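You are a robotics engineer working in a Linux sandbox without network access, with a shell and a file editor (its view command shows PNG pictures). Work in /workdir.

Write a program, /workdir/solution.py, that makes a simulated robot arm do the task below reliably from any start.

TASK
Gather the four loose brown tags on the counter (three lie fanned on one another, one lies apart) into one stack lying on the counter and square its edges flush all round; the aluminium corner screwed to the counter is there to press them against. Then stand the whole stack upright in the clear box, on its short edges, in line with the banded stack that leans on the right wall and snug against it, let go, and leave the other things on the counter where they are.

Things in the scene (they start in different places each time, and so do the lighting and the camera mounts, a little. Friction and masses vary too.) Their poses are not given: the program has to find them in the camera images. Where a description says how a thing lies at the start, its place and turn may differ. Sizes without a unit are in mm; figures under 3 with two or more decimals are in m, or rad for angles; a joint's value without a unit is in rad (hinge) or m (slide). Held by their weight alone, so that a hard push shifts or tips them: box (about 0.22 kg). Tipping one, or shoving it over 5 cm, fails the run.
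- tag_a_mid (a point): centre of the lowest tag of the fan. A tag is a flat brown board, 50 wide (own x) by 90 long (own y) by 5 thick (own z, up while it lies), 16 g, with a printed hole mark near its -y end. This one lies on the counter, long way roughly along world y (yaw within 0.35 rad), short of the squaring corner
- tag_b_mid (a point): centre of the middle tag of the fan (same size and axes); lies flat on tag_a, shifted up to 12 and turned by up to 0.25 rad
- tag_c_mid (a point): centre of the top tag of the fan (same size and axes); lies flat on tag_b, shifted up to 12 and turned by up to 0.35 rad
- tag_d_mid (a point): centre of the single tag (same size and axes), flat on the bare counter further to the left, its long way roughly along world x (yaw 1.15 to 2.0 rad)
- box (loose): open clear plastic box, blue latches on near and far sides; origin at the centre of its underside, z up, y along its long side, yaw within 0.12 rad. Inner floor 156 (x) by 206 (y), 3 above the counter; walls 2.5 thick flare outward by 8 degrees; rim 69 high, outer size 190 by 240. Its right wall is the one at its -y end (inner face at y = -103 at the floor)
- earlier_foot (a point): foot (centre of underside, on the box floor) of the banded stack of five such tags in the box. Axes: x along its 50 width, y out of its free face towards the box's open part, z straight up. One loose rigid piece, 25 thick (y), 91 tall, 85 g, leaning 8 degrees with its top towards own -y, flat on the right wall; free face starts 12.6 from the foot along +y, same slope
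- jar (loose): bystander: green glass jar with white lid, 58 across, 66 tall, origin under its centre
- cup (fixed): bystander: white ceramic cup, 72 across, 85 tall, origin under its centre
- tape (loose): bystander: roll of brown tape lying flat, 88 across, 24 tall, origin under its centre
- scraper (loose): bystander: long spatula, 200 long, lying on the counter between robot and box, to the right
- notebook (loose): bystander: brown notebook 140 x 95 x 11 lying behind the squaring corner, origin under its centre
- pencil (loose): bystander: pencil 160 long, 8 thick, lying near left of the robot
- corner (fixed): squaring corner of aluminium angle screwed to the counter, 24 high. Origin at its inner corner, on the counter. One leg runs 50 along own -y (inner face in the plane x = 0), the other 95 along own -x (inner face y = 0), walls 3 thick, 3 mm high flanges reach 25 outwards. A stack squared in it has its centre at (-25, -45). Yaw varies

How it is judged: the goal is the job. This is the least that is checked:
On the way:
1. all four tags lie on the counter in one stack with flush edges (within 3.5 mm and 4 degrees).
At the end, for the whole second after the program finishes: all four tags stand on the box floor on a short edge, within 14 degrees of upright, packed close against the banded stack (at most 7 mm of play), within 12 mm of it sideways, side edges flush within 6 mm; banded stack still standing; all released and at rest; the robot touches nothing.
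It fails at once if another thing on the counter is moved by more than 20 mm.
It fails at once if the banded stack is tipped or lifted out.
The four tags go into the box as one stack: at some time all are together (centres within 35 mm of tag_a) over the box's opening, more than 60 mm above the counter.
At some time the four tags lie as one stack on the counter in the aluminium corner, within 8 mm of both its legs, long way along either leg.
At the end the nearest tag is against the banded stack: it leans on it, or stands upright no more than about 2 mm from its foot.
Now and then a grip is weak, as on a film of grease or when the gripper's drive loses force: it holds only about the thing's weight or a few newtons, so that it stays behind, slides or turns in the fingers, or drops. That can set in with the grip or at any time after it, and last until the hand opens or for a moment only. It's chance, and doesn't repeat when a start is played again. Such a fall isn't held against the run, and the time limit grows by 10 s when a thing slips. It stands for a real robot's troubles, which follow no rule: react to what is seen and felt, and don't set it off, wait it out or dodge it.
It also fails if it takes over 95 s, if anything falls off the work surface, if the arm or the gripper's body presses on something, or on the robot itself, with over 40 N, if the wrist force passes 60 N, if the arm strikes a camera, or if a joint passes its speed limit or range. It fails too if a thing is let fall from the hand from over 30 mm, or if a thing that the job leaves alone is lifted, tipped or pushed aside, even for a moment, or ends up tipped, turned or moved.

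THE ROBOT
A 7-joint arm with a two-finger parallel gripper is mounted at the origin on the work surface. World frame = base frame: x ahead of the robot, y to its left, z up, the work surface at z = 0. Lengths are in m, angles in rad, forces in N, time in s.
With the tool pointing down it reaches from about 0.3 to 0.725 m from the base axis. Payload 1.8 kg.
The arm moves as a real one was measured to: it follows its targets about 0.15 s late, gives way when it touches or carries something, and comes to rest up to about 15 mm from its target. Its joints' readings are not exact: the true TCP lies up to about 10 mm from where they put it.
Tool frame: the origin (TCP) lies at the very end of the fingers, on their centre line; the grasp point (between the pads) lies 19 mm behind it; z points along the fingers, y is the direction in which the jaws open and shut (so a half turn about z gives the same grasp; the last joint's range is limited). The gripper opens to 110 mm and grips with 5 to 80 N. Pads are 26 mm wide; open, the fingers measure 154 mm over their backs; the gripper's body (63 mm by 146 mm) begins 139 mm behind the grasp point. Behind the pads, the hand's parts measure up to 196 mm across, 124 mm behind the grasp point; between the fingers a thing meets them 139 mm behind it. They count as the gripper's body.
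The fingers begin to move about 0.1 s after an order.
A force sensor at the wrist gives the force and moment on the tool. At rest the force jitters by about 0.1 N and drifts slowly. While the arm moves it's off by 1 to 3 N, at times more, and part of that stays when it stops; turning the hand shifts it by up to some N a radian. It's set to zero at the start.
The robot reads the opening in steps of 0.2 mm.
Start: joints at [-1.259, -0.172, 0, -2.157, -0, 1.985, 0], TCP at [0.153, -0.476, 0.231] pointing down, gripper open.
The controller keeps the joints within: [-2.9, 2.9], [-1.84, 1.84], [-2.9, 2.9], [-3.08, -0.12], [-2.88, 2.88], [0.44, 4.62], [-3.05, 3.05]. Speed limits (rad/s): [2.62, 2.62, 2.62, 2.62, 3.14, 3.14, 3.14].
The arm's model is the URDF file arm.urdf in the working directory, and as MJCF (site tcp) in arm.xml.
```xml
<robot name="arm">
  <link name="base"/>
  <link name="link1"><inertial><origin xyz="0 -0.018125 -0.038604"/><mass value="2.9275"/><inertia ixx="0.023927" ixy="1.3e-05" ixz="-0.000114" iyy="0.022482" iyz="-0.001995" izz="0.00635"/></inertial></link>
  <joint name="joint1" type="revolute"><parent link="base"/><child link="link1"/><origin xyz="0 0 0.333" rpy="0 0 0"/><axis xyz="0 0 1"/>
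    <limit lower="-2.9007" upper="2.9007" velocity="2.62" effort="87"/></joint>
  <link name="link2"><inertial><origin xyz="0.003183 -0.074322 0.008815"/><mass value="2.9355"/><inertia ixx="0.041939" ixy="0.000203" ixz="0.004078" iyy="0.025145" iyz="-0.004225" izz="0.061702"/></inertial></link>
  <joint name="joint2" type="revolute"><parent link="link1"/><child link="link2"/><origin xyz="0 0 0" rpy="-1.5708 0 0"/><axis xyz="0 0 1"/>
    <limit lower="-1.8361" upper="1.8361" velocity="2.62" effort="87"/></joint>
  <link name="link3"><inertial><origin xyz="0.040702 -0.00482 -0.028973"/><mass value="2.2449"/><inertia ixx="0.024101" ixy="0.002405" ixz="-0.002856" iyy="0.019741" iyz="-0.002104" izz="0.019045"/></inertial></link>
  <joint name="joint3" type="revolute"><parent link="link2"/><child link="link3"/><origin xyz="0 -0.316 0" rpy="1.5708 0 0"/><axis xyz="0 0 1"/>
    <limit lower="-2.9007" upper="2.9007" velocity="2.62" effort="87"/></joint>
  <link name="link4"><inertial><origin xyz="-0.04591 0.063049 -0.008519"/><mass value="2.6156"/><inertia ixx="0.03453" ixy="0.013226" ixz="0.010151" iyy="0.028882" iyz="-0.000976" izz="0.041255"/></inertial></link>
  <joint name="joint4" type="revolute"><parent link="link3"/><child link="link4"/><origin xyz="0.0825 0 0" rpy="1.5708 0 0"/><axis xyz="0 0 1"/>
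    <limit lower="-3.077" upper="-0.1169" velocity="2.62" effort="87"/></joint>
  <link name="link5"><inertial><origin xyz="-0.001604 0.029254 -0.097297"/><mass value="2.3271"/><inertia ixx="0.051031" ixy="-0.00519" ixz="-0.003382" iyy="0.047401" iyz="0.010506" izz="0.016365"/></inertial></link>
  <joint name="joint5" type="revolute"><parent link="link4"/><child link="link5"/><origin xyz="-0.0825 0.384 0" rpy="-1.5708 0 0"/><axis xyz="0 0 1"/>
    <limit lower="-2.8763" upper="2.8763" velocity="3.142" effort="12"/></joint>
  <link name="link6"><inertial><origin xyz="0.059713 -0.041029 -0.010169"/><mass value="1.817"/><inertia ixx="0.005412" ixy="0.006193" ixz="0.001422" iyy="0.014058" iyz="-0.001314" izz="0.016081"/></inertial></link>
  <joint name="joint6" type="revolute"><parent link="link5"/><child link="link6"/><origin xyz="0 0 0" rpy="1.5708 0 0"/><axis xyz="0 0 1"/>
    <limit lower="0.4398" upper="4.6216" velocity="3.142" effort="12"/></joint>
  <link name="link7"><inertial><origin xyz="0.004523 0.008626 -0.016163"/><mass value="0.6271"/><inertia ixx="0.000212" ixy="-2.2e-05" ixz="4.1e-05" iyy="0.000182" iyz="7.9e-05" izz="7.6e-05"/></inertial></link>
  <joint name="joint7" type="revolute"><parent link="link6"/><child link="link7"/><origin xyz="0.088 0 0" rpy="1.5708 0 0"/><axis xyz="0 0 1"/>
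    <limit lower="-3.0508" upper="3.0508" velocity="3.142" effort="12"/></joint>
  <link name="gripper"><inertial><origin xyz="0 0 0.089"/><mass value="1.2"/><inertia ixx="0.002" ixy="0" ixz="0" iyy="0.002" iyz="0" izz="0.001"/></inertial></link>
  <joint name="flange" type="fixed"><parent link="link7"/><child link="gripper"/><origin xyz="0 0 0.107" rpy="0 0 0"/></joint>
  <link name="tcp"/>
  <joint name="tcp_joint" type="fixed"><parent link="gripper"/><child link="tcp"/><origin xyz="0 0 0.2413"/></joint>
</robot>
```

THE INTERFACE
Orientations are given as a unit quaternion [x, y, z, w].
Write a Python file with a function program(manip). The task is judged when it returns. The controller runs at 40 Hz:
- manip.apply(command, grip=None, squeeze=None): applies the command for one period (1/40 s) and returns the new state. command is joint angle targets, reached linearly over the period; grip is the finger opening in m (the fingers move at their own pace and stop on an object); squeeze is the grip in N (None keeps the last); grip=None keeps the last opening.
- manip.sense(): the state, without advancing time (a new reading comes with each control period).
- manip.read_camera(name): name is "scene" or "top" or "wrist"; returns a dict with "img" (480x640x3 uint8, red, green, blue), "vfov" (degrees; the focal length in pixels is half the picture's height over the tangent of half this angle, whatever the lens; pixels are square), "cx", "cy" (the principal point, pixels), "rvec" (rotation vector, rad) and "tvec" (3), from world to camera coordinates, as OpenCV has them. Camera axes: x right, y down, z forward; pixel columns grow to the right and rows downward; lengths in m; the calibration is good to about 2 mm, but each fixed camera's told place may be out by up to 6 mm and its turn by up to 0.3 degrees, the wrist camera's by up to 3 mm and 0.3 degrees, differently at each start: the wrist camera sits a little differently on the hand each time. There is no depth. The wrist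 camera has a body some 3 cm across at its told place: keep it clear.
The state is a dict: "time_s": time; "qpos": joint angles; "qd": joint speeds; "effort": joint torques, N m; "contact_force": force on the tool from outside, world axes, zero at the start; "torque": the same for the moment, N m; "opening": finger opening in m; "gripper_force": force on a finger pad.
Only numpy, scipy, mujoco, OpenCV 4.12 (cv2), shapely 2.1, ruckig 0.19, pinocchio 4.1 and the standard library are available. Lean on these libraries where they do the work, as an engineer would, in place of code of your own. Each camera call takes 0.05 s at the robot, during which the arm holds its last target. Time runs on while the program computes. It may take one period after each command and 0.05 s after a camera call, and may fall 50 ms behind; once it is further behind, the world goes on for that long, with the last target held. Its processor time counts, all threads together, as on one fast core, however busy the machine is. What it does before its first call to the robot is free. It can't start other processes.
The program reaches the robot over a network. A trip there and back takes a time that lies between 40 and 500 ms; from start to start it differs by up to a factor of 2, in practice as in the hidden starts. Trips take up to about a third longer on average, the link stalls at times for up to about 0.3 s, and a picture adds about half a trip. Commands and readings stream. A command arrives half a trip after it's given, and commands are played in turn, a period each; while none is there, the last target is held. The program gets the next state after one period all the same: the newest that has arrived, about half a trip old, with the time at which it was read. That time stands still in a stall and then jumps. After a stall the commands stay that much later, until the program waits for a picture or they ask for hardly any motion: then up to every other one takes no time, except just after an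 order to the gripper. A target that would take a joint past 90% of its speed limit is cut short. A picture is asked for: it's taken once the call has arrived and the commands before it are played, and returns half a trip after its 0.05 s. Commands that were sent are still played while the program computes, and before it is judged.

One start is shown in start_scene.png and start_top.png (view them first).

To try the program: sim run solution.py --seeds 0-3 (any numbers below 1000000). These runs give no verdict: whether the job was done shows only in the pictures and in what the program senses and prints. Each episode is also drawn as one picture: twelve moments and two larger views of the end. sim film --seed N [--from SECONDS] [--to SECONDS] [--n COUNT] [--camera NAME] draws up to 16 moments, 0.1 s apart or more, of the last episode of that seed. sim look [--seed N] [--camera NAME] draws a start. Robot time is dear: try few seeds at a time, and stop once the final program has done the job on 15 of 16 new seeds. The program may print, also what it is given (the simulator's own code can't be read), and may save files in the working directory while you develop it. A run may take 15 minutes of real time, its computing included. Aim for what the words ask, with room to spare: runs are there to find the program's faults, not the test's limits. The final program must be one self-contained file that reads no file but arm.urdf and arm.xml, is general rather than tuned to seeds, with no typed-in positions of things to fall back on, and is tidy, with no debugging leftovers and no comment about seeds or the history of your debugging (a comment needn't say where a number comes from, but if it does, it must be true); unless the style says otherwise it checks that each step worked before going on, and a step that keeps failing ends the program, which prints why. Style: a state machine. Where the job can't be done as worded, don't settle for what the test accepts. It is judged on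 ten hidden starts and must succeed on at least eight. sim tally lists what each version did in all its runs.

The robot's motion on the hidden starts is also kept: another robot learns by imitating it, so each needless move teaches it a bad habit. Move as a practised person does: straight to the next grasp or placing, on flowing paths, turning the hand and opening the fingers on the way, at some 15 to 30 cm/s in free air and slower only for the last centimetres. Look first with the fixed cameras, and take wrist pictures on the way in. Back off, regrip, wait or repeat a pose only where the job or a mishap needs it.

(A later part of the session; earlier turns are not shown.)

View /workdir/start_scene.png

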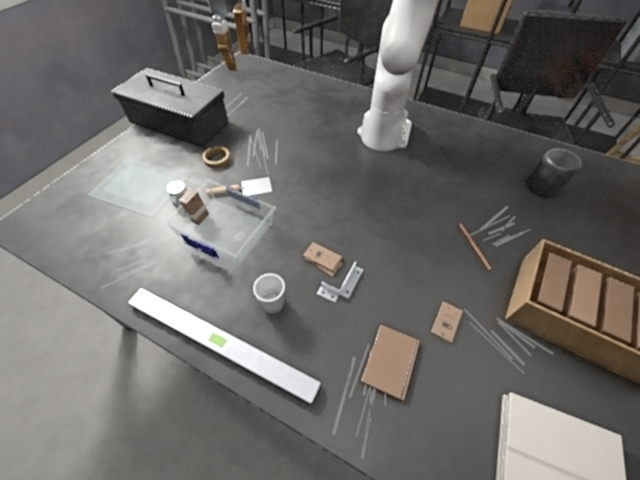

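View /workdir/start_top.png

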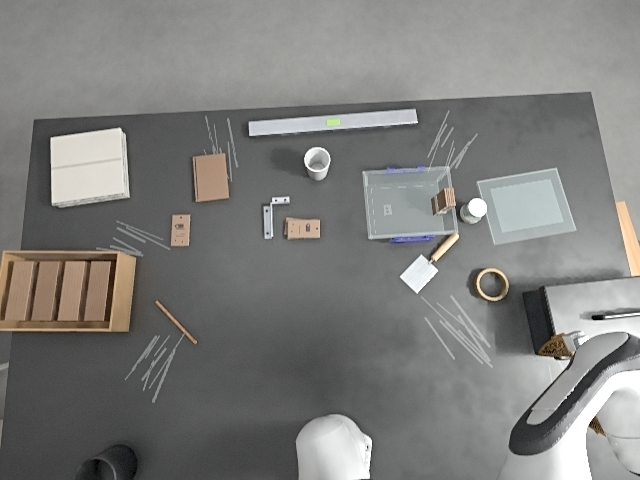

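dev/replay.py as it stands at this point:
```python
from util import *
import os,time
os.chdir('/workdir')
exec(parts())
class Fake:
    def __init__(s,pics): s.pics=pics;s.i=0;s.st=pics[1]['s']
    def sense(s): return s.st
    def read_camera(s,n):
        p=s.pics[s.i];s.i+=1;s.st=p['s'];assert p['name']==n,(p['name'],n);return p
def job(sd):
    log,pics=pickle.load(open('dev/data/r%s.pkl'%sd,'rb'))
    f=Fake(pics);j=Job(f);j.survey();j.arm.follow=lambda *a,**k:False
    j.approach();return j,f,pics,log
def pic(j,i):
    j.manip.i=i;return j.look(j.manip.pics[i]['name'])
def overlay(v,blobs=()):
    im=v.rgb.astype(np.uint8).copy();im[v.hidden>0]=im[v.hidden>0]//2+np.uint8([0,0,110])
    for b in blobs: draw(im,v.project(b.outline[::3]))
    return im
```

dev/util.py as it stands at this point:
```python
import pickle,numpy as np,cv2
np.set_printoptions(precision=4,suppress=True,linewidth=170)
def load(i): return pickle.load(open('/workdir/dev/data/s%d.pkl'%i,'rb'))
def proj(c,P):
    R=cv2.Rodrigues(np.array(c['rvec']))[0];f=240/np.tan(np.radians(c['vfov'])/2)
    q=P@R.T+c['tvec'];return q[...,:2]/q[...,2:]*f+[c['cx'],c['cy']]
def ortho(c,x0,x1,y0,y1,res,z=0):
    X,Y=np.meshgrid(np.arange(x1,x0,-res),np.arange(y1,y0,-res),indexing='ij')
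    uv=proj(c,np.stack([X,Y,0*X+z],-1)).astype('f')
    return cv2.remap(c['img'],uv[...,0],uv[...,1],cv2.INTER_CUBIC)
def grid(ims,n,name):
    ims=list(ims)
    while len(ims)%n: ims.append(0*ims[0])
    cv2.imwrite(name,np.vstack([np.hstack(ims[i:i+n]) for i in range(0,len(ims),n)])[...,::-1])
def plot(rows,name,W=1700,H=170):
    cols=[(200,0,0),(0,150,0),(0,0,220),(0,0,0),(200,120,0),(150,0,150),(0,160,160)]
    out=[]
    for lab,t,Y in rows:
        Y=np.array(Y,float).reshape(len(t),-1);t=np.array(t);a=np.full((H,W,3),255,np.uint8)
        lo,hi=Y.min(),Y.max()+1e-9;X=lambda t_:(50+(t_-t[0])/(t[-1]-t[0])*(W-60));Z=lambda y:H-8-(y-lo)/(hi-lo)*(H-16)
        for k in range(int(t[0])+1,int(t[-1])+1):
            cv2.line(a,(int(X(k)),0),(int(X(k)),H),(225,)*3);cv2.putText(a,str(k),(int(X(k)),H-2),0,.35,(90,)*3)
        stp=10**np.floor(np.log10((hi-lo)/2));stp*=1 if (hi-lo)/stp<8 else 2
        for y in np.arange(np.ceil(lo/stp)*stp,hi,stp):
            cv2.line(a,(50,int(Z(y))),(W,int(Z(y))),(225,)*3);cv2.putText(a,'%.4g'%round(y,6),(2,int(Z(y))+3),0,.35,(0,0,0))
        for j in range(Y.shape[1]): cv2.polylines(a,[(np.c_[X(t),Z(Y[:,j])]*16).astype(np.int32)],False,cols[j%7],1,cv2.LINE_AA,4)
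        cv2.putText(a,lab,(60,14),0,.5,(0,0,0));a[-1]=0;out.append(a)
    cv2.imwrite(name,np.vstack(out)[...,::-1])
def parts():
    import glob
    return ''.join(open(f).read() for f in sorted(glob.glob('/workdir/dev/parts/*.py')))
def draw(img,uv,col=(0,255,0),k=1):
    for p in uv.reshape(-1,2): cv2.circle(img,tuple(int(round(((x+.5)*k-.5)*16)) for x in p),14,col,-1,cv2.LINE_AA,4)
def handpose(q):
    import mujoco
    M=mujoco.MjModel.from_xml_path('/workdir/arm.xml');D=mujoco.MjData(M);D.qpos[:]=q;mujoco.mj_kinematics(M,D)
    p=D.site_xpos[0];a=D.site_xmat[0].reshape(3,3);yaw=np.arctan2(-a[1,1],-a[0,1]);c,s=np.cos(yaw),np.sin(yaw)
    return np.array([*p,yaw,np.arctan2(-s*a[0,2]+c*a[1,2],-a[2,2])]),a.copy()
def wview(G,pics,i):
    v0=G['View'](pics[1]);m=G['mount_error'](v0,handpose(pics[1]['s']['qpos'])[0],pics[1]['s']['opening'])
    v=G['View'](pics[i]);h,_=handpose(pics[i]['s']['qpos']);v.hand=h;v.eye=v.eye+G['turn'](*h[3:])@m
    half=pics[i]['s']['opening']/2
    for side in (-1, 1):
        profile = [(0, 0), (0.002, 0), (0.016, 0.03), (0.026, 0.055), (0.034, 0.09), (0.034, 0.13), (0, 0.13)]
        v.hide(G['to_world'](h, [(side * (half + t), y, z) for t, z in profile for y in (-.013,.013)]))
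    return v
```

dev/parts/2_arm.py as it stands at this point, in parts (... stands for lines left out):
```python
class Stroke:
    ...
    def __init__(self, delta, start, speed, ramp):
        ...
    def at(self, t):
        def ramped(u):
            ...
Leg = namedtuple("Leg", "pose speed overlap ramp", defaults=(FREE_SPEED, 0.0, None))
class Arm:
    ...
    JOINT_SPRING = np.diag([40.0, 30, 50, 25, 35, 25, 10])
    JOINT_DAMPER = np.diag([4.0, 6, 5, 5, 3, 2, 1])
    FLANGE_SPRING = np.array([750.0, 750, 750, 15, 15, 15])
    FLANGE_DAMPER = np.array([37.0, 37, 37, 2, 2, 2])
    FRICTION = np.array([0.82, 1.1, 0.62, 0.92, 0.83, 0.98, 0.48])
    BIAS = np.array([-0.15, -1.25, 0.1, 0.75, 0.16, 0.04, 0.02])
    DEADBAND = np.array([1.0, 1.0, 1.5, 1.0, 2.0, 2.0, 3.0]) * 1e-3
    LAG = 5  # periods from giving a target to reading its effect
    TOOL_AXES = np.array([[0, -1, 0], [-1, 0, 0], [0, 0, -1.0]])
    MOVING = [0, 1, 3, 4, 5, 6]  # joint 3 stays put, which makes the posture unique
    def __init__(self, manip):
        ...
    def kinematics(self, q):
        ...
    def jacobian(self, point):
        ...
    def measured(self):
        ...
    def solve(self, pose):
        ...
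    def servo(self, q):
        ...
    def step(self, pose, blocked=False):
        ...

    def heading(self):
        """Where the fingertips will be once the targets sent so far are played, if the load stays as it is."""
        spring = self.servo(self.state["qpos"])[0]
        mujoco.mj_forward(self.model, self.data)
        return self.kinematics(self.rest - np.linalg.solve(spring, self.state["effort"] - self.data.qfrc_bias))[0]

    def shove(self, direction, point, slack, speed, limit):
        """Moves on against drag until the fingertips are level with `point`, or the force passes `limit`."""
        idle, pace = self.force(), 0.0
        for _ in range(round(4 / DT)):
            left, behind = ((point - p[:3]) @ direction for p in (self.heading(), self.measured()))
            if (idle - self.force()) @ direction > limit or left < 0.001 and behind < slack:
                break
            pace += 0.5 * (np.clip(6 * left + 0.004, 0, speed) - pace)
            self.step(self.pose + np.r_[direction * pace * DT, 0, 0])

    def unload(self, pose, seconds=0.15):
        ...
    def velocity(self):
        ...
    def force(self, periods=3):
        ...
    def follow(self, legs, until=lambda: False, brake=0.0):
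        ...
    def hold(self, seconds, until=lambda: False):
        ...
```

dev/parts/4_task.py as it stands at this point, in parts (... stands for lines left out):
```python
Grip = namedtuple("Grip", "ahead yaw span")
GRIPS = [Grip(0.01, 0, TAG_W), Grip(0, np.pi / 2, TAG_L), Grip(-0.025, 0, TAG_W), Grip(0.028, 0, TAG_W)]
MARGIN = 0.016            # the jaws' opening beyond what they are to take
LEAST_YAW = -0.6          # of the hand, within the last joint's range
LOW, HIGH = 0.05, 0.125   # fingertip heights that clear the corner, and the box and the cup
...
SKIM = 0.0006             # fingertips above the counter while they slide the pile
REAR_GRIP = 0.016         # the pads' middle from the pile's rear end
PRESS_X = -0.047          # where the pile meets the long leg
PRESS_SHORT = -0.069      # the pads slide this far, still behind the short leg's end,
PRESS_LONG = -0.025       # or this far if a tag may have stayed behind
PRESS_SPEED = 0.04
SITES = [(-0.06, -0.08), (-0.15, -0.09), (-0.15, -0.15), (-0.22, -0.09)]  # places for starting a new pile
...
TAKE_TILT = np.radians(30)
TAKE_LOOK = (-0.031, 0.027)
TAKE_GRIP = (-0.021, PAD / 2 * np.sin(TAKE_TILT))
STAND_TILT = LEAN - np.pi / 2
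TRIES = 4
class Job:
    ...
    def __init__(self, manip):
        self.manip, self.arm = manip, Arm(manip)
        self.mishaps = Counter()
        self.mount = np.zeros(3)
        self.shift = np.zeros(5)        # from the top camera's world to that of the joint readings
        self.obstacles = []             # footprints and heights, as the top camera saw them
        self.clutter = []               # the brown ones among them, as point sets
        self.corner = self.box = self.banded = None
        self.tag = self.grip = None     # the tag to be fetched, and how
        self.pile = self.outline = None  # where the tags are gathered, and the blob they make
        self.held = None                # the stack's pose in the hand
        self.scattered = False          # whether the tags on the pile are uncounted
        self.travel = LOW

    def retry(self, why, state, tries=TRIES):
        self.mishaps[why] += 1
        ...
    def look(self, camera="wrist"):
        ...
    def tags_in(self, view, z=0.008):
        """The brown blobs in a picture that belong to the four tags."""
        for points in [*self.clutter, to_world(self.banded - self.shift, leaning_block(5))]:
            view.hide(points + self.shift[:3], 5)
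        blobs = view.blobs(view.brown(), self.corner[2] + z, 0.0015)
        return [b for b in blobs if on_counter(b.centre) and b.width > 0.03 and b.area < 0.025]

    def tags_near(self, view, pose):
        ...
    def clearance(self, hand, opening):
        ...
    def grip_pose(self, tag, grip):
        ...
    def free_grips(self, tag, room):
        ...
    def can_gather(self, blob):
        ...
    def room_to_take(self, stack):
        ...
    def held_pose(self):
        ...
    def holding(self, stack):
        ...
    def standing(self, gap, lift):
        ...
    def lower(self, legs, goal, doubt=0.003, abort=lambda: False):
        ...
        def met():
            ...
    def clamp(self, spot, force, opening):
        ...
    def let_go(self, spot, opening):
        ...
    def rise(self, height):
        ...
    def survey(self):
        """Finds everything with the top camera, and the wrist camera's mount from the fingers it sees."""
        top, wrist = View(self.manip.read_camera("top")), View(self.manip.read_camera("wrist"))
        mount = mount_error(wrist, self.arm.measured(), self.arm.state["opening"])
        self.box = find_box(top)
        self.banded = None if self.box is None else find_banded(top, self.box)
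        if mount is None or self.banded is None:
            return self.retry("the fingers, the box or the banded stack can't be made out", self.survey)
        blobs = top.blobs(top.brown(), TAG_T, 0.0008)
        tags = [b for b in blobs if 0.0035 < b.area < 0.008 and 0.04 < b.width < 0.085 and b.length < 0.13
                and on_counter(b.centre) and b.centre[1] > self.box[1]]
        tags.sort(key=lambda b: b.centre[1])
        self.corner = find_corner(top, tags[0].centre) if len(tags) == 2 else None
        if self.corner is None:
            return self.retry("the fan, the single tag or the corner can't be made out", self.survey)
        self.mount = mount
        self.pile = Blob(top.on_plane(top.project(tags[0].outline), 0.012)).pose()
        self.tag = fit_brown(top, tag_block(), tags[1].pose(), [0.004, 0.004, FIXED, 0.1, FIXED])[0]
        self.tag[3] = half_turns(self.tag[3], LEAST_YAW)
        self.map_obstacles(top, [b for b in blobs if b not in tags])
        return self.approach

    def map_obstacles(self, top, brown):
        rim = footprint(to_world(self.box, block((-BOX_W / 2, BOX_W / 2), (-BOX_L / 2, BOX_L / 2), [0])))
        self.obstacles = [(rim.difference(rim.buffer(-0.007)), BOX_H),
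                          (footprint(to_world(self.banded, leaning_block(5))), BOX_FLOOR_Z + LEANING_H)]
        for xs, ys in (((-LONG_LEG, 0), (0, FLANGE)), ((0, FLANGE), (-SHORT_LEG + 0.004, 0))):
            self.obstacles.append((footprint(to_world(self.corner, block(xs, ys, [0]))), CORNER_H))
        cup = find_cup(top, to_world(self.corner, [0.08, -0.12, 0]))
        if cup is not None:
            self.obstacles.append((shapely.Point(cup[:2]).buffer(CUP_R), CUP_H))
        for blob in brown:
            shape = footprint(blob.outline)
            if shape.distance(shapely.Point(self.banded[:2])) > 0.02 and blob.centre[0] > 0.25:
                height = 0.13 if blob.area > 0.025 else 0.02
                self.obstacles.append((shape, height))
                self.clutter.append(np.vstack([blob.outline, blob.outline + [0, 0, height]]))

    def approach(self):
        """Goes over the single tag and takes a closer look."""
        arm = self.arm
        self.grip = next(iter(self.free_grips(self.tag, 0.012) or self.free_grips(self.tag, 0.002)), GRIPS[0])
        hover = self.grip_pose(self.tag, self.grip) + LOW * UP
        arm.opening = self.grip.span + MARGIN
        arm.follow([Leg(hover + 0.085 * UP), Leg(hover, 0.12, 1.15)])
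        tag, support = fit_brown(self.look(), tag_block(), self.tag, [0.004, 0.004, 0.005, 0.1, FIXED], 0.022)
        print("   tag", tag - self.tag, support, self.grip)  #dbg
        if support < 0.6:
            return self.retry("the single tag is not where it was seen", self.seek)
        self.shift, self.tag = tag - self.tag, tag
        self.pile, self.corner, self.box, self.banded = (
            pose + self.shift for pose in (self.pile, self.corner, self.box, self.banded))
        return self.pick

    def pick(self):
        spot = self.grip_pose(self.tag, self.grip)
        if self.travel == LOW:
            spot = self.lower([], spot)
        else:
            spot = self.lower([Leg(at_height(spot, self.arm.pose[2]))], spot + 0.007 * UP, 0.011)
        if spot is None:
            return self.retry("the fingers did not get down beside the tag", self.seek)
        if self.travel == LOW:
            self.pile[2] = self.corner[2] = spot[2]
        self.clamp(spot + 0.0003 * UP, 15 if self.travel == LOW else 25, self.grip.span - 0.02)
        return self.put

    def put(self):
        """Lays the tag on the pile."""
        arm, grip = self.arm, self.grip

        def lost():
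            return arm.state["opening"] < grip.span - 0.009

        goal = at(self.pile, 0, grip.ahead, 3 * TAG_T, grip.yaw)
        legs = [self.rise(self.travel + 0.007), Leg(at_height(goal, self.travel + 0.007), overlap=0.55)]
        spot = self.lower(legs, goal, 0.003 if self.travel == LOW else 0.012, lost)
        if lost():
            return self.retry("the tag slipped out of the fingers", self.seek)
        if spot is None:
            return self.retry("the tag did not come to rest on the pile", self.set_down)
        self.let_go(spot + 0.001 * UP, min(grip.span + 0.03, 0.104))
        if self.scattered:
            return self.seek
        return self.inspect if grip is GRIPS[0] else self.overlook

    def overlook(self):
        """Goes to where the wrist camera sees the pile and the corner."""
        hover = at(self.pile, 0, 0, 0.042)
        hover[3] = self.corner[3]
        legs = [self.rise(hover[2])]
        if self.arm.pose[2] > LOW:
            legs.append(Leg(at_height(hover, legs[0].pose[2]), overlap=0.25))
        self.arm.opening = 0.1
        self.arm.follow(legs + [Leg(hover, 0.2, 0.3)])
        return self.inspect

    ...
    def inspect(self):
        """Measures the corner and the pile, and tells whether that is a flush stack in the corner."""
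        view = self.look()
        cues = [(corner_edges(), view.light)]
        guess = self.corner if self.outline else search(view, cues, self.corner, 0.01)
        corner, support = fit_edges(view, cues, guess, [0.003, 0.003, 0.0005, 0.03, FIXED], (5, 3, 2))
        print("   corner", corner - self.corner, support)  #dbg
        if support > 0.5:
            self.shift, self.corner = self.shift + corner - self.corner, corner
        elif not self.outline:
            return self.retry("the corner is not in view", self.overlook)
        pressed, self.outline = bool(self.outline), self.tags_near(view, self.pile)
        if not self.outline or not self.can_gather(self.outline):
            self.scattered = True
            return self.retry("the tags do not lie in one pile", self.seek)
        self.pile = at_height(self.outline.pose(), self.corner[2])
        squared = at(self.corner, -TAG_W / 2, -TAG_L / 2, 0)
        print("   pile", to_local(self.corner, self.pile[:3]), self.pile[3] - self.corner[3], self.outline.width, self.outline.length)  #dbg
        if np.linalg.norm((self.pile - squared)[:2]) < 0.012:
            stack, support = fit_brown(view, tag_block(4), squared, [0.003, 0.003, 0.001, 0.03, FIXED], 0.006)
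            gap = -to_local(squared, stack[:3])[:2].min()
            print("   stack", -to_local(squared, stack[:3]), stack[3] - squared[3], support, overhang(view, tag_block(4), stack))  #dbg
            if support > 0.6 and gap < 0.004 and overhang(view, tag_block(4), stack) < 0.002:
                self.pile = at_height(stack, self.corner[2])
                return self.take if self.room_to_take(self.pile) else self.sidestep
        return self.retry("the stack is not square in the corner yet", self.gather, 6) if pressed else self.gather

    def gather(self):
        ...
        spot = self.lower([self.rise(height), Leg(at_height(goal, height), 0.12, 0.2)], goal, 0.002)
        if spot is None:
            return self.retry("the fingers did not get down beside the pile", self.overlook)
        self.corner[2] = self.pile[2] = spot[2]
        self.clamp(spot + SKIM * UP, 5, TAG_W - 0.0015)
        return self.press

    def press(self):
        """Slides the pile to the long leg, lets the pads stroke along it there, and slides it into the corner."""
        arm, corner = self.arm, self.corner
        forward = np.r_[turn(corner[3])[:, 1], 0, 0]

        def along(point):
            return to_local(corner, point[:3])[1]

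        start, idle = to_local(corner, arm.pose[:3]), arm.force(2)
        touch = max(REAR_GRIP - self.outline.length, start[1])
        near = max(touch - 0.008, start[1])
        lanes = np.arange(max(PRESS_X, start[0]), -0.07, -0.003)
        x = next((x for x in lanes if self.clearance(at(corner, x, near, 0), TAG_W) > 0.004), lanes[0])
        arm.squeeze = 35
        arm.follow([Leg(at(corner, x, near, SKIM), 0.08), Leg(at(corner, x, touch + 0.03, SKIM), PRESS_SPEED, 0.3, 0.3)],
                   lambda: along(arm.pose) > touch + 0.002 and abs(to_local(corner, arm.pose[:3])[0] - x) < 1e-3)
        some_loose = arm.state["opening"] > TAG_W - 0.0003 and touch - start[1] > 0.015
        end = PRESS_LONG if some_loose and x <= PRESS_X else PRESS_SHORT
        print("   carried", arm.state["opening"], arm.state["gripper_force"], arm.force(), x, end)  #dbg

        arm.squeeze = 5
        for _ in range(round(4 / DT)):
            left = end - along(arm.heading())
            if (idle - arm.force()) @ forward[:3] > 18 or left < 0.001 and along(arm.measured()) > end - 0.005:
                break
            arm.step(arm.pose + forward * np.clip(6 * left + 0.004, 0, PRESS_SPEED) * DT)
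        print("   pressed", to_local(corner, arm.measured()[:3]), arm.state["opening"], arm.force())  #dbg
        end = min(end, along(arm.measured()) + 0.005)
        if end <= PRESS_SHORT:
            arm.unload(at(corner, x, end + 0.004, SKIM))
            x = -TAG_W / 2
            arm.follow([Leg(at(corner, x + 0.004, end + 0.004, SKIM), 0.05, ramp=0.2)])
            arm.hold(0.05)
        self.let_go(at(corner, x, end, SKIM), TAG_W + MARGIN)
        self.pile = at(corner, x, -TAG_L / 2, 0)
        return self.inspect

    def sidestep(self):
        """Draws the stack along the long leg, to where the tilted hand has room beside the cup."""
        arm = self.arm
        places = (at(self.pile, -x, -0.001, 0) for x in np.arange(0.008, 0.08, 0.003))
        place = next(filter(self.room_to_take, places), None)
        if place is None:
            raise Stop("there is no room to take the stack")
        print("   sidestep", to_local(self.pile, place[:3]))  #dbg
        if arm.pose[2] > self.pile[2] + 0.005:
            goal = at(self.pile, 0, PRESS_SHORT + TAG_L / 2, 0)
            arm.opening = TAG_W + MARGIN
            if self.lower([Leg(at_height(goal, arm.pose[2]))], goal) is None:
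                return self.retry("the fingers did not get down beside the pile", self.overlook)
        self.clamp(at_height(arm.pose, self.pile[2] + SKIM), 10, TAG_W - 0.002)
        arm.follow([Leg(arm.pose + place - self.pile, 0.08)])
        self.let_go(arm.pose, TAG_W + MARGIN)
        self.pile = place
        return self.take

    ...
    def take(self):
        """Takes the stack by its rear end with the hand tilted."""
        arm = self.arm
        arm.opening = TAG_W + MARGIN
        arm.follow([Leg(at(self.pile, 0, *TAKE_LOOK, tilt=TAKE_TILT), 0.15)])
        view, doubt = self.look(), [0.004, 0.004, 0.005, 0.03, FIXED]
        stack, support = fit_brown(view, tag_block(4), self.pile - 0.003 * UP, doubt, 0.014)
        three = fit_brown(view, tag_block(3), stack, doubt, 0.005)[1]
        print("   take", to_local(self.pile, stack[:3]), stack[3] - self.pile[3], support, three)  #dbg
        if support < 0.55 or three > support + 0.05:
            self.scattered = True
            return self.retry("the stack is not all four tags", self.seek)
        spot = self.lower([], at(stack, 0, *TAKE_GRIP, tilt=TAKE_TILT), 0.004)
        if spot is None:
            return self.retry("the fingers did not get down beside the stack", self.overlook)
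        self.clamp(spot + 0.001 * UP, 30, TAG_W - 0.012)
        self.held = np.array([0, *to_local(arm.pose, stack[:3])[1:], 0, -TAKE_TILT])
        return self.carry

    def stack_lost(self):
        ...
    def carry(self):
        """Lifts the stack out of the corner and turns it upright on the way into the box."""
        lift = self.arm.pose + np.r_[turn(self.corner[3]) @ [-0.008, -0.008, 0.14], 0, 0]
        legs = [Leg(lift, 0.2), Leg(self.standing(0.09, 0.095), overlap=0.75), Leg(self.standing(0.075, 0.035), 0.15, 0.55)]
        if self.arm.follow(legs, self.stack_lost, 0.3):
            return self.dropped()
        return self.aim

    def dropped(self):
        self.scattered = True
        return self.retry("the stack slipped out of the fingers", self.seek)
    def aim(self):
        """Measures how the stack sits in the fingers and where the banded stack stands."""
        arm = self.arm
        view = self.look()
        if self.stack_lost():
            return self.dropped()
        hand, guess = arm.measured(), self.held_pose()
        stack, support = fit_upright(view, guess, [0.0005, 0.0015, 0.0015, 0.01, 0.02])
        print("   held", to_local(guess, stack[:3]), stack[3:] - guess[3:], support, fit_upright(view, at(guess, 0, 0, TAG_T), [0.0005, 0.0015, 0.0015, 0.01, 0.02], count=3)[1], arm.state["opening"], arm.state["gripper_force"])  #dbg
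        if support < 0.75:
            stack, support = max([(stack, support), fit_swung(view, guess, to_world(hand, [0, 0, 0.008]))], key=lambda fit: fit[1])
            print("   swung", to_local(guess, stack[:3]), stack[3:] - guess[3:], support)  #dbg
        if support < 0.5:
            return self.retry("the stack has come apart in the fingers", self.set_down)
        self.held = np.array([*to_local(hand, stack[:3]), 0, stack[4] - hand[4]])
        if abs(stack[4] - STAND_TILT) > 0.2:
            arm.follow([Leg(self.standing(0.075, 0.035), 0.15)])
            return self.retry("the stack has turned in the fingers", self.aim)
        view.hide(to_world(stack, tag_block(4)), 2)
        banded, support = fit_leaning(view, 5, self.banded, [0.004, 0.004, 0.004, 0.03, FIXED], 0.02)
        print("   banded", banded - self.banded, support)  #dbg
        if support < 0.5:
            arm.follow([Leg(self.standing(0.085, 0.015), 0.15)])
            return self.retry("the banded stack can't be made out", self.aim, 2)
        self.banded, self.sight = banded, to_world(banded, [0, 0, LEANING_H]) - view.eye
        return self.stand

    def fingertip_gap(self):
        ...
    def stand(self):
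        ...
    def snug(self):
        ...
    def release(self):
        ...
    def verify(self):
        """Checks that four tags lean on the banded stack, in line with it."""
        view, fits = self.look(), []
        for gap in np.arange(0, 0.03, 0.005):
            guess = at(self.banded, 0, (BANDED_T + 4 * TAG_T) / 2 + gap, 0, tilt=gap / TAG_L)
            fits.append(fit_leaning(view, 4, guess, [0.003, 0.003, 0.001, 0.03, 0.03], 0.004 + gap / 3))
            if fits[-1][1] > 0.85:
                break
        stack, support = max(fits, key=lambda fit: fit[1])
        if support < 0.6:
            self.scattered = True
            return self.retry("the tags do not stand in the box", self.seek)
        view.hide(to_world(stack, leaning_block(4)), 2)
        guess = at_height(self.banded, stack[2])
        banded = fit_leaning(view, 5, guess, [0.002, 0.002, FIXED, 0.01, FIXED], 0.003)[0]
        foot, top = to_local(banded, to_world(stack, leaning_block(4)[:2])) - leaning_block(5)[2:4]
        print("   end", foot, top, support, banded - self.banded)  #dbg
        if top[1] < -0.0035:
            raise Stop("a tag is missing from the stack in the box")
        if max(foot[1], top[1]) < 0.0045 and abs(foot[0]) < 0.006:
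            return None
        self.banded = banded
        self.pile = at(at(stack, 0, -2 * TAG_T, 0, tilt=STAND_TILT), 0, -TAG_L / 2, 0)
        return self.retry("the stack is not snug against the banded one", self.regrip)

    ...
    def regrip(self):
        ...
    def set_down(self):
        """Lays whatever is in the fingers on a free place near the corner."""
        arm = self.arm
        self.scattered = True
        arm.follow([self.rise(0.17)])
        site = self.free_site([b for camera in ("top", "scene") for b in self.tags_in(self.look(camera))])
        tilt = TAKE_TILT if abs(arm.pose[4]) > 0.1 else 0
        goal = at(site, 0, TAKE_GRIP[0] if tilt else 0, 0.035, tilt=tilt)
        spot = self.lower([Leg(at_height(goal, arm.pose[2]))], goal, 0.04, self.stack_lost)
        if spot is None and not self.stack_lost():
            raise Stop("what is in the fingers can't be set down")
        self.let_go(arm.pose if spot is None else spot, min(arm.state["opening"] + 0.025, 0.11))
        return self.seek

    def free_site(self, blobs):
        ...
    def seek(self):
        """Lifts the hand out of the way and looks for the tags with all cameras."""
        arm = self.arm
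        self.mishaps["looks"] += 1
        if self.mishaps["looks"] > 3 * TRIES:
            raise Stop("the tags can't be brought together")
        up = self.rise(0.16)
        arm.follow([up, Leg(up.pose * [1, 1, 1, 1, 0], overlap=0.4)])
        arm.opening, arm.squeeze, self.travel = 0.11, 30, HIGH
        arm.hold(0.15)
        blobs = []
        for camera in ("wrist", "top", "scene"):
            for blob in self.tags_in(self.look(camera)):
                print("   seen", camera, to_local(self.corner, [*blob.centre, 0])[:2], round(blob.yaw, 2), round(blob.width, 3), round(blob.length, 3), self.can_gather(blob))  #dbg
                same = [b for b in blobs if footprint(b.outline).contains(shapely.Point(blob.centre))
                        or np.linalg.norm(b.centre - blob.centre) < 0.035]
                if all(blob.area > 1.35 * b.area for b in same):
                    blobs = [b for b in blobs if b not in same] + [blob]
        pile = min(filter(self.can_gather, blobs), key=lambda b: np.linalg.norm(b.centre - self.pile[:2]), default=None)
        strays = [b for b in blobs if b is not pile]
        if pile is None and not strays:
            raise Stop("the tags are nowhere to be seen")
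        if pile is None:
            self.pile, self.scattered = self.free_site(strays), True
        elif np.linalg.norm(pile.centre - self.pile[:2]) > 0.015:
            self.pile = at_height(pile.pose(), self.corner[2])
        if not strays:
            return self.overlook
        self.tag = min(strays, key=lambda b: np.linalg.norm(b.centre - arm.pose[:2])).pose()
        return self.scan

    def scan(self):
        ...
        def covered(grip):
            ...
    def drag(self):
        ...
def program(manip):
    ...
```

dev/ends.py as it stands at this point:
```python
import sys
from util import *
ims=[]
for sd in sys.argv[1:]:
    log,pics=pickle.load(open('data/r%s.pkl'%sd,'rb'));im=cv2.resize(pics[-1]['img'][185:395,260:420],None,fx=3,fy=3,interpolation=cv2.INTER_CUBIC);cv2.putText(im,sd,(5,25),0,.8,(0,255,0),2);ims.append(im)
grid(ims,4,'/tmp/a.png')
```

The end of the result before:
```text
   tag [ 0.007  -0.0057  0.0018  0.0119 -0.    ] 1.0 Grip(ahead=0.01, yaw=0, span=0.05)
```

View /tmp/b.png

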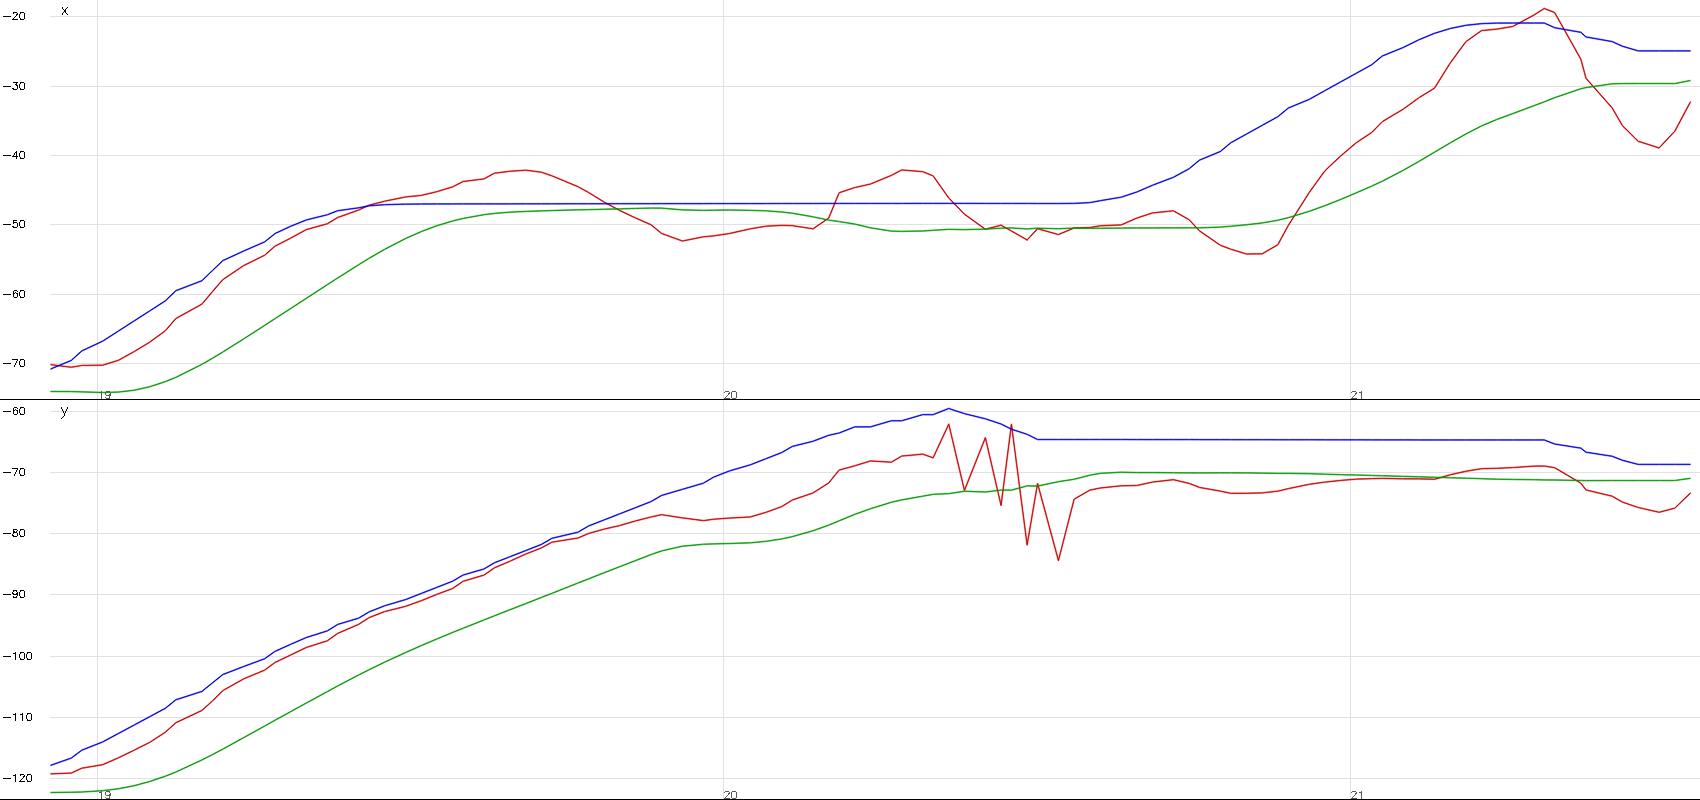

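```bash
cd /workdir/dev; cat > ed.py <<'P'
def sub(p,pairs):
    p='/workdir/dev/parts/'+p
    s=open(p).read()
    for a,b in pairs:
        assert s.count(a)==1,(s.count(a),a)
        s=s.replace(a,b)
    open(p,'w').write(s)
def between(p,a,b,new):
    p='/workdir/dev/parts/'+p
    s=open(p).read();i=s.index(a);k=s.index(b,i)
    open(p,'w').write(s[:i]+new+s[k:])
P
python - <<'P'
from ed import *
sub('2_arm.py',[('''    def shove(self, direction, point, slack, speed, limit):
        """Moves on against drag until the fingertips are level with `point`, or the force passes `limit`."""
        idle, pace = self.force(), 0.0
''','''    def shove(self, direction, point, speed, limit):
        """Moves on against drag until the fingertips will be level with `point`, or the force passes `limit`."""
        pace = speed
'''),('''(idle - self.force()) @ direction > limit or left < 0.001 and behind < slack''','''-self.force() @ direction > limit or left < 0.001 and behind < 0.005''')])
T='4_task.py'
between(T,'        self.pile = self.outline = None','    def retry','''        self.pile = self.outline = None  # where the tags are gathered, and the blob they make
        self.pressed = False            # whether the pile has just been pressed into the corner
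        self.held = None                # the stack's pose in the hand
        self.sight = None               # from the wrist camera to the banded stack's top
        self.scattered = False          # whether a mishap has left tags in unknown places

''')
sub(T,[('''        self.clutter = []               # the brown ones among them, as point sets''','''        self.clutter = []               # the ones of tag colour, as point sets'''),
('''        for points in [*self.clutter, to_world(self.banded - self.shift, leaning_block(5))]:
            view.hide(points + self.shift[:3], 5)
''','''        for points in self.clutter:
            view.hide(points + self.shift[:3], 5)
'''),
('self.map_obstacles(top, [b for b in blobs if b not in tags])','self.map_obstacles(top, tags)'),
])
between(T,'    def map_obstacles','    def approach','''    def map_obstacles(self, top, tags):
        rim = footprint(to_world(self.box, block((-BOX_W / 2, BOX_W / 2), (-BOX_L / 2, BOX_L / 2), [0])))
        self.clutter = [to_world(self.banded, leaning_block(5))]
        self.obstacles = [(rim.difference(rim.buffer(-0.007)), BOX_H), (footprint(self.clutter[0]), LEANING_H)]
        for xs, ys in (((-LONG_LEG, 0), (0, FLANGE)), ((0, FLANGE), (-SHORT_LEG + 0.004, 0))):
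            self.obstacles.append((footprint(to_world(self.corner, block(xs, ys, [0]))), CORNER_H))
        cup = find_cup(top, to_world(self.corner, [0.08, -0.12, 0]))
        if cup is not None:
            self.obstacles.append((shapely.Point(cup[:2]).buffer(CUP_R), CUP_H))
        for points in (self.clutter[0], *(tag.outline for tag in tags)):
            top.hide(points)
        for blob in top.blobs(cv2.morphologyEx(top.warm(), cv2.MORPH_CLOSE, np.ones((3, 3))), TAG_T, 0.0003):
            if blob.centre[0] > 0.2 and np.linalg.norm(blob.centre) < 0.95:
                height = 0.13 if blob.area > 0.025 else 0.02
                self.obstacles.append((footprint(blob.outline), height))
                self.clutter.append(np.vstack([blob.outline, blob.outline + [0, 0, height]]))

''')
between(T,'    def pick','    def overlook','''    def pick(self):
        """Takes a tag, with the fingertips on whatever it lies on."""
        goal = self.grip_pose(self.tag, self.grip)
        if self.scattered:
            spot = self.lower([Leg(at_height(goal, self.arm.pose[2]))], goal + 0.007 * UP, 0.011)
        else:
            spot = self.lower([], goal)
        if spot is None:
            return self.retry("the fingers did not get down beside the tag", self.seek)
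        if not self.scattered:
            self.pile[2] = self.corner[2] = spot[2]
        self.clamp(spot + 0.0003 * UP, 25 if self.scattered else 15, self.grip.span - 0.02)
        return self.put

    def put(self):
        """Lays the tag on the pile."""
        arm, grip = self.arm, self.grip
        height, doubt = (HIGH, 0.012) if self.scattered else (LOW + 0.007, 0.003)

        def lost():
            return arm.state["opening"] < grip.span - 0.009

        goal = at(self.pile, 0, grip.ahead, 3 * TAG_T, grip.yaw)
        spot = self.lower([self.rise(height), Leg(at_height(goal, height), overlap=0.55)], goal, doubt, lost)
        if lost():
            return self.retry("the tag slipped out of the fingers", self.seek)
        if spot is None:
            return self.retry("the tag did not come to rest on the pile", self.set_down)
        self.let_go(spot + 0.001 * UP, min(grip.span + 0.03, 0.104))
        if self.scattered:
            return self.seek
        return self.inspect if grip is GRIPS[0] else self.overlook

''')
sub(T,[('''        pressed, self.outline = bool(self.outline), self.tags_near(view, self.pile)
        if not self.outline or not self.can_gather(self.outline):
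            self.scattered = True
            return self.retry("the tags do not lie in one pile", self.seek)
        self.pile = at_height(self.outline.pose(), self.corner[2])
''','''        outline, pressed, self.pressed = self.tags_near(view, self.pile), self.pressed, False
        if not outline or not self.can_gather(outline):
            return self.retry("the tags do not lie in one pile", self.seek)
        self.outline, self.pile = outline, at_height(outline.pose(), self.corner[2])
''')])
between(T,'    def press','    def sidestep','''    def press(self):
        """Slides the pile to the long leg, lets the pads stroke along it there, and slides it into the corner."""
        arm, corner = self.arm, self.corner

        def place(pose):
            return to_local(corner, pose[:3])

        start = place(arm.pose)
        touch = max(REAR_GRIP - self.outline.length, start[1])
        near = max(touch - 0.008, start[1])
        lanes = np.arange(max(PRESS_X, start[0]), -0.07, -0.003)
        x = next((x for x in lanes if self.clearance(at(corner, x, near, 0), TAG_W) > 0.004), lanes[0])
        arm.squeeze = 35
        arm.follow([Leg(at(corner, x, near, SKIM), 0.08), Leg(at(corner, x, touch + 0.03, SKIM), PRESS_SPEED, 0.3, 0.3)],
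                   lambda: place(arm.pose)[1] > touch + 0.002 and abs(place(arm.pose)[0] - x) < 1e-3)
        some_loose = arm.state["opening"] > TAG_W - 0.0003 and touch - start[1] > 0.015
        y = PRESS_LONG if some_loose and x <= PRESS_X else PRESS_SHORT
        print("   carried", arm.state["opening"], arm.state["gripper_force"], arm.force(), x, y)  #dbg

        arm.squeeze = 5
        arm.shove(turn(corner[3])[:, 1], to_world(corner, [x, y, 0]), PRESS_SPEED, 18)
        print("   pressed", to_local(corner, arm.measured()[:3]), arm.state["opening"], arm.force())  #dbg
        y = min(y, place(arm.measured())[1] + 0.005)
        if y <= PRESS_SHORT:
            arm.unload(at(corner, x, y + 0.004, SKIM + 0.001), 0.1)
            x = -TAG_W / 2
            arm.follow([Leg(at(corner, x + 0.008, y + 0.004, SKIM + 0.001), 0.06, ramp=0.2)])
            arm.hold(0.4, lambda: place(arm.measured())[0] > x - 0.004)
            print("   slid", to_local(corner, arm.measured()[:3]), arm.state["opening"], arm.force())  #dbg
        self.let_go(at(corner, x, y, SKIM), TAG_W + MARGIN)
        self.pile, self.pressed = at(corner, x, -TAG_L / 2, 0), True
        return self.inspect

''')
sub(T,[('''        view, doubt = self.look(), [0.004, 0.004, 0.005, 0.03, FIXED]
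        stack, support = fit_brown(view, tag_block(4), self.pile - 0.003 * UP, doubt, 0.014)
        three = fit_brown(view, tag_block(3), stack, doubt, 0.005)[1]
        print("   take", to_local(self.pile, stack[:3]), stack[3] - self.pile[3], support, three)  #dbg
        if support < 0.55 or three > support + 0.05:
            self.scattered = True
            return self.retry("the stack is not all four tags", self.seek)
''','''        stack, support = fit_brown(self.look(), tag_block(4), self.pile - 0.003 * UP, [0.004, 0.004, 0.005, 0.03, FIXED], 0.014)
        print("   take", to_local(self.pile, stack[:3]), stack[3] - self.pile[3], support)  #dbg
        if support < 0.5:
            return self.retry("the stack is not as it was left", self.overlook)
'''),
('''            return self.dropped()
        return self.aim

    def dropped(self):
        self.scattered = True
        return self.retry("the stack slipped out of the fingers", self.seek)
''','''            return self.dropped()
        return self.aim

    def dropped(self):
        return self.retry("the stack slipped out of the fingers", self.seek)
'''),
('''            self.scattered = True
            return self.retry("the tags do not stand in the box"''','''            return self.retry("the tags do not stand in the box"'''),
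('''        self.scattered = True
        arm.follow([self.rise(0.17)])''','''        arm.follow([self.rise(0.17)])'''),
('''        arm.follow([up, Leg(up.pose * [1, 1, 1, 1, 0], overlap=0.4)])
        arm.opening, arm.squeeze, self.travel = 0.11, 30, HIGH
        arm.hold(0.15)
''','''        arm.follow([up, Leg(up.pose * [1, 1, 1, 1, 0], overlap=0.4)])
        arm.opening, arm.squeeze, self.scattered = 0.11, 30, True
        arm.hold(1, lambda: arm.state["opening"] > 0.1)
'''),
('''            self.pile, self.scattered = self.free_site(strays), True''','''            self.pile = self.free_site(strays)'''),
])
P
grep -n "travel\|scattered" parts/4_task.py; cat > t7.py <<'P'
from replay import *
ims=[]
for sd in (11,12,13,14):
    j,f,pics,log=job(sd)
    print([(c[:,:2].mean(0).round(2),round(c[:,2].max(),2)) for c in j.clutter])
    for i in (3,4,5,6):
        v=pic(j,i);b=j.tags_in(v);ims.append(cv2.resize(overlay(v,b),None,fx=.75,fy=.75));print(i,[(x.centre,round(x.width,3),round(x.length,3)) for x in b])
grid(ims,4,'/tmp/a.png')
P
python t7.py
```

View /tmp/a.png

```text
47:        self.scattered = False          # whether a mishap has left tags in unknown places
152:        travel = arm.state["opening"] - opening
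155:        arm.hold(0.05 + travel / JAW_SPEED)
226:        if self.scattered:
232:        if not self.scattered:
234:        self.clamp(spot + 0.0003 * UP, 25 if self.scattered else 15, self.grip.span - 0.02)
240:        height, doubt = (HIGH, 0.012) if self.scattered else (LOW + 0.007, 0.003)
252:        if self.scattered:
521:        arm.opening, arm.squeeze, self.scattered = 0.11, 30, True
   tag [ 0.0165 -0.0007  0.0009  0.0193 -0.    ] 0.9655172413793104 Grip(ahead=0, yaw=1.5707963267948966, span=0.09)
[(array([ 0.57, -0.15]), np.float64(0.09)), (array([0.3 , 0.35]), np.float64(0.02)), (array([ 0.38, -0.46]), np.float64(0.02)), (array([ 0.42, -0.28]), np.float64(0.02)), (array([0.42, 0.72]), np.float64(0.14)), (array([0.69, 0.32]), np.float64(0.03)), (array([ 0.89, -0.05]), np.float64(0.02))]
3 [(array([0.4169, 0.1956]), np.float64(0.067), np.float64(0.109))]
4 [(array([0.4193, 0.1931]), np.float64(0.068), np.float64(0.108))]
5 []
6 [(array([0.4074, 0.1919]), np.float64(0.062), np.float64(0.106))]
   tag [ 0.007  -0.0057  0.0018  0.0119 -0.    ] 1.0 Grip(ahead=0.01, yaw=0, span=0.05)
[(array([ 0.64, -0.31]), np.float64(0.09)), (array([0.33, 0.34]), np.float64(0.02)), (array([ 0.37, -0.39]), np.float64(0.02)), (array([0.43, 0.72]), np.float64(0.13)), (array([ 0.44, -0.28]), np.float64(0.03)), (array([0.73, 0.3 ]), np.float64(0.03))]
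3 [(array([0.4684, 0.0744]), np.float64(0.062), np.float64(0.103))]
4 [(array([0.4705, 0.0701]), np.float64(0.062), np.float64(0.1))]
5 []
6 [(array([0.4677, 0.0797]), np.float64(0.063), np.float64(0.09))]
   tag [ 0.0032 -0.0054  0.0011  0.011  -0.    ] 1.0 Grip(ahead=0.01, yaw=0, span=0.05)
[(array([ 0.61, -0.34]), np.float64(0.09)), (array([ 0.2, -0.6]), np.float64(0.02)), (array([0.28, 0.37]), np.float64(0.02)), (array([ 0.4, -0.4]), np.float64(0.02)), (array([ 0.44, -0.31]), np.float64(0.02)), (array([0.43, 0.72]), np.float64(0.13)), (array([0.73, 0.3 ]), np.float64(0.03))]
3 [(array([0.5587, 0.1323]), np.float64(0.059), np.float64(0.102))]
4 [(array([0.5611, 0.1271]), np.float64(0.061), np.float64(0.1))]
5 []
6 [(array([0.5532, 0.1346]), np.float64(0.055), np.float64(0.1))]
   tag [ 0.0108 -0.0055  0.001   0.0184 -0.    ] 1.0 Grip(ahead=0.01, yaw=0, span=0.05)
[(array([ 0.63, -0.28]), np.float64(0.09)), (array([0.29, 0.37]), np.float64(0.02)), (array([ 0.4, -0.4]), np.float64(0.02)), (array([ 0.42, -0.29]), np.float64(0.02)), (array([0.42, 0.72]), np.float64(0.13)), (array([0.74, 0.28]), np.float64(0.03))]
3 [(array([0.524 , 0.0302]), np.float64(0.065), np.float64(0.108))]
4 [(array([0.5264, 0.0249]), np.float64(0.065), np.float64(0.105))]
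5 []
6 [(array([0.5181, 0.0364]), np.float64(0.063), np.float64(0.099))]
```

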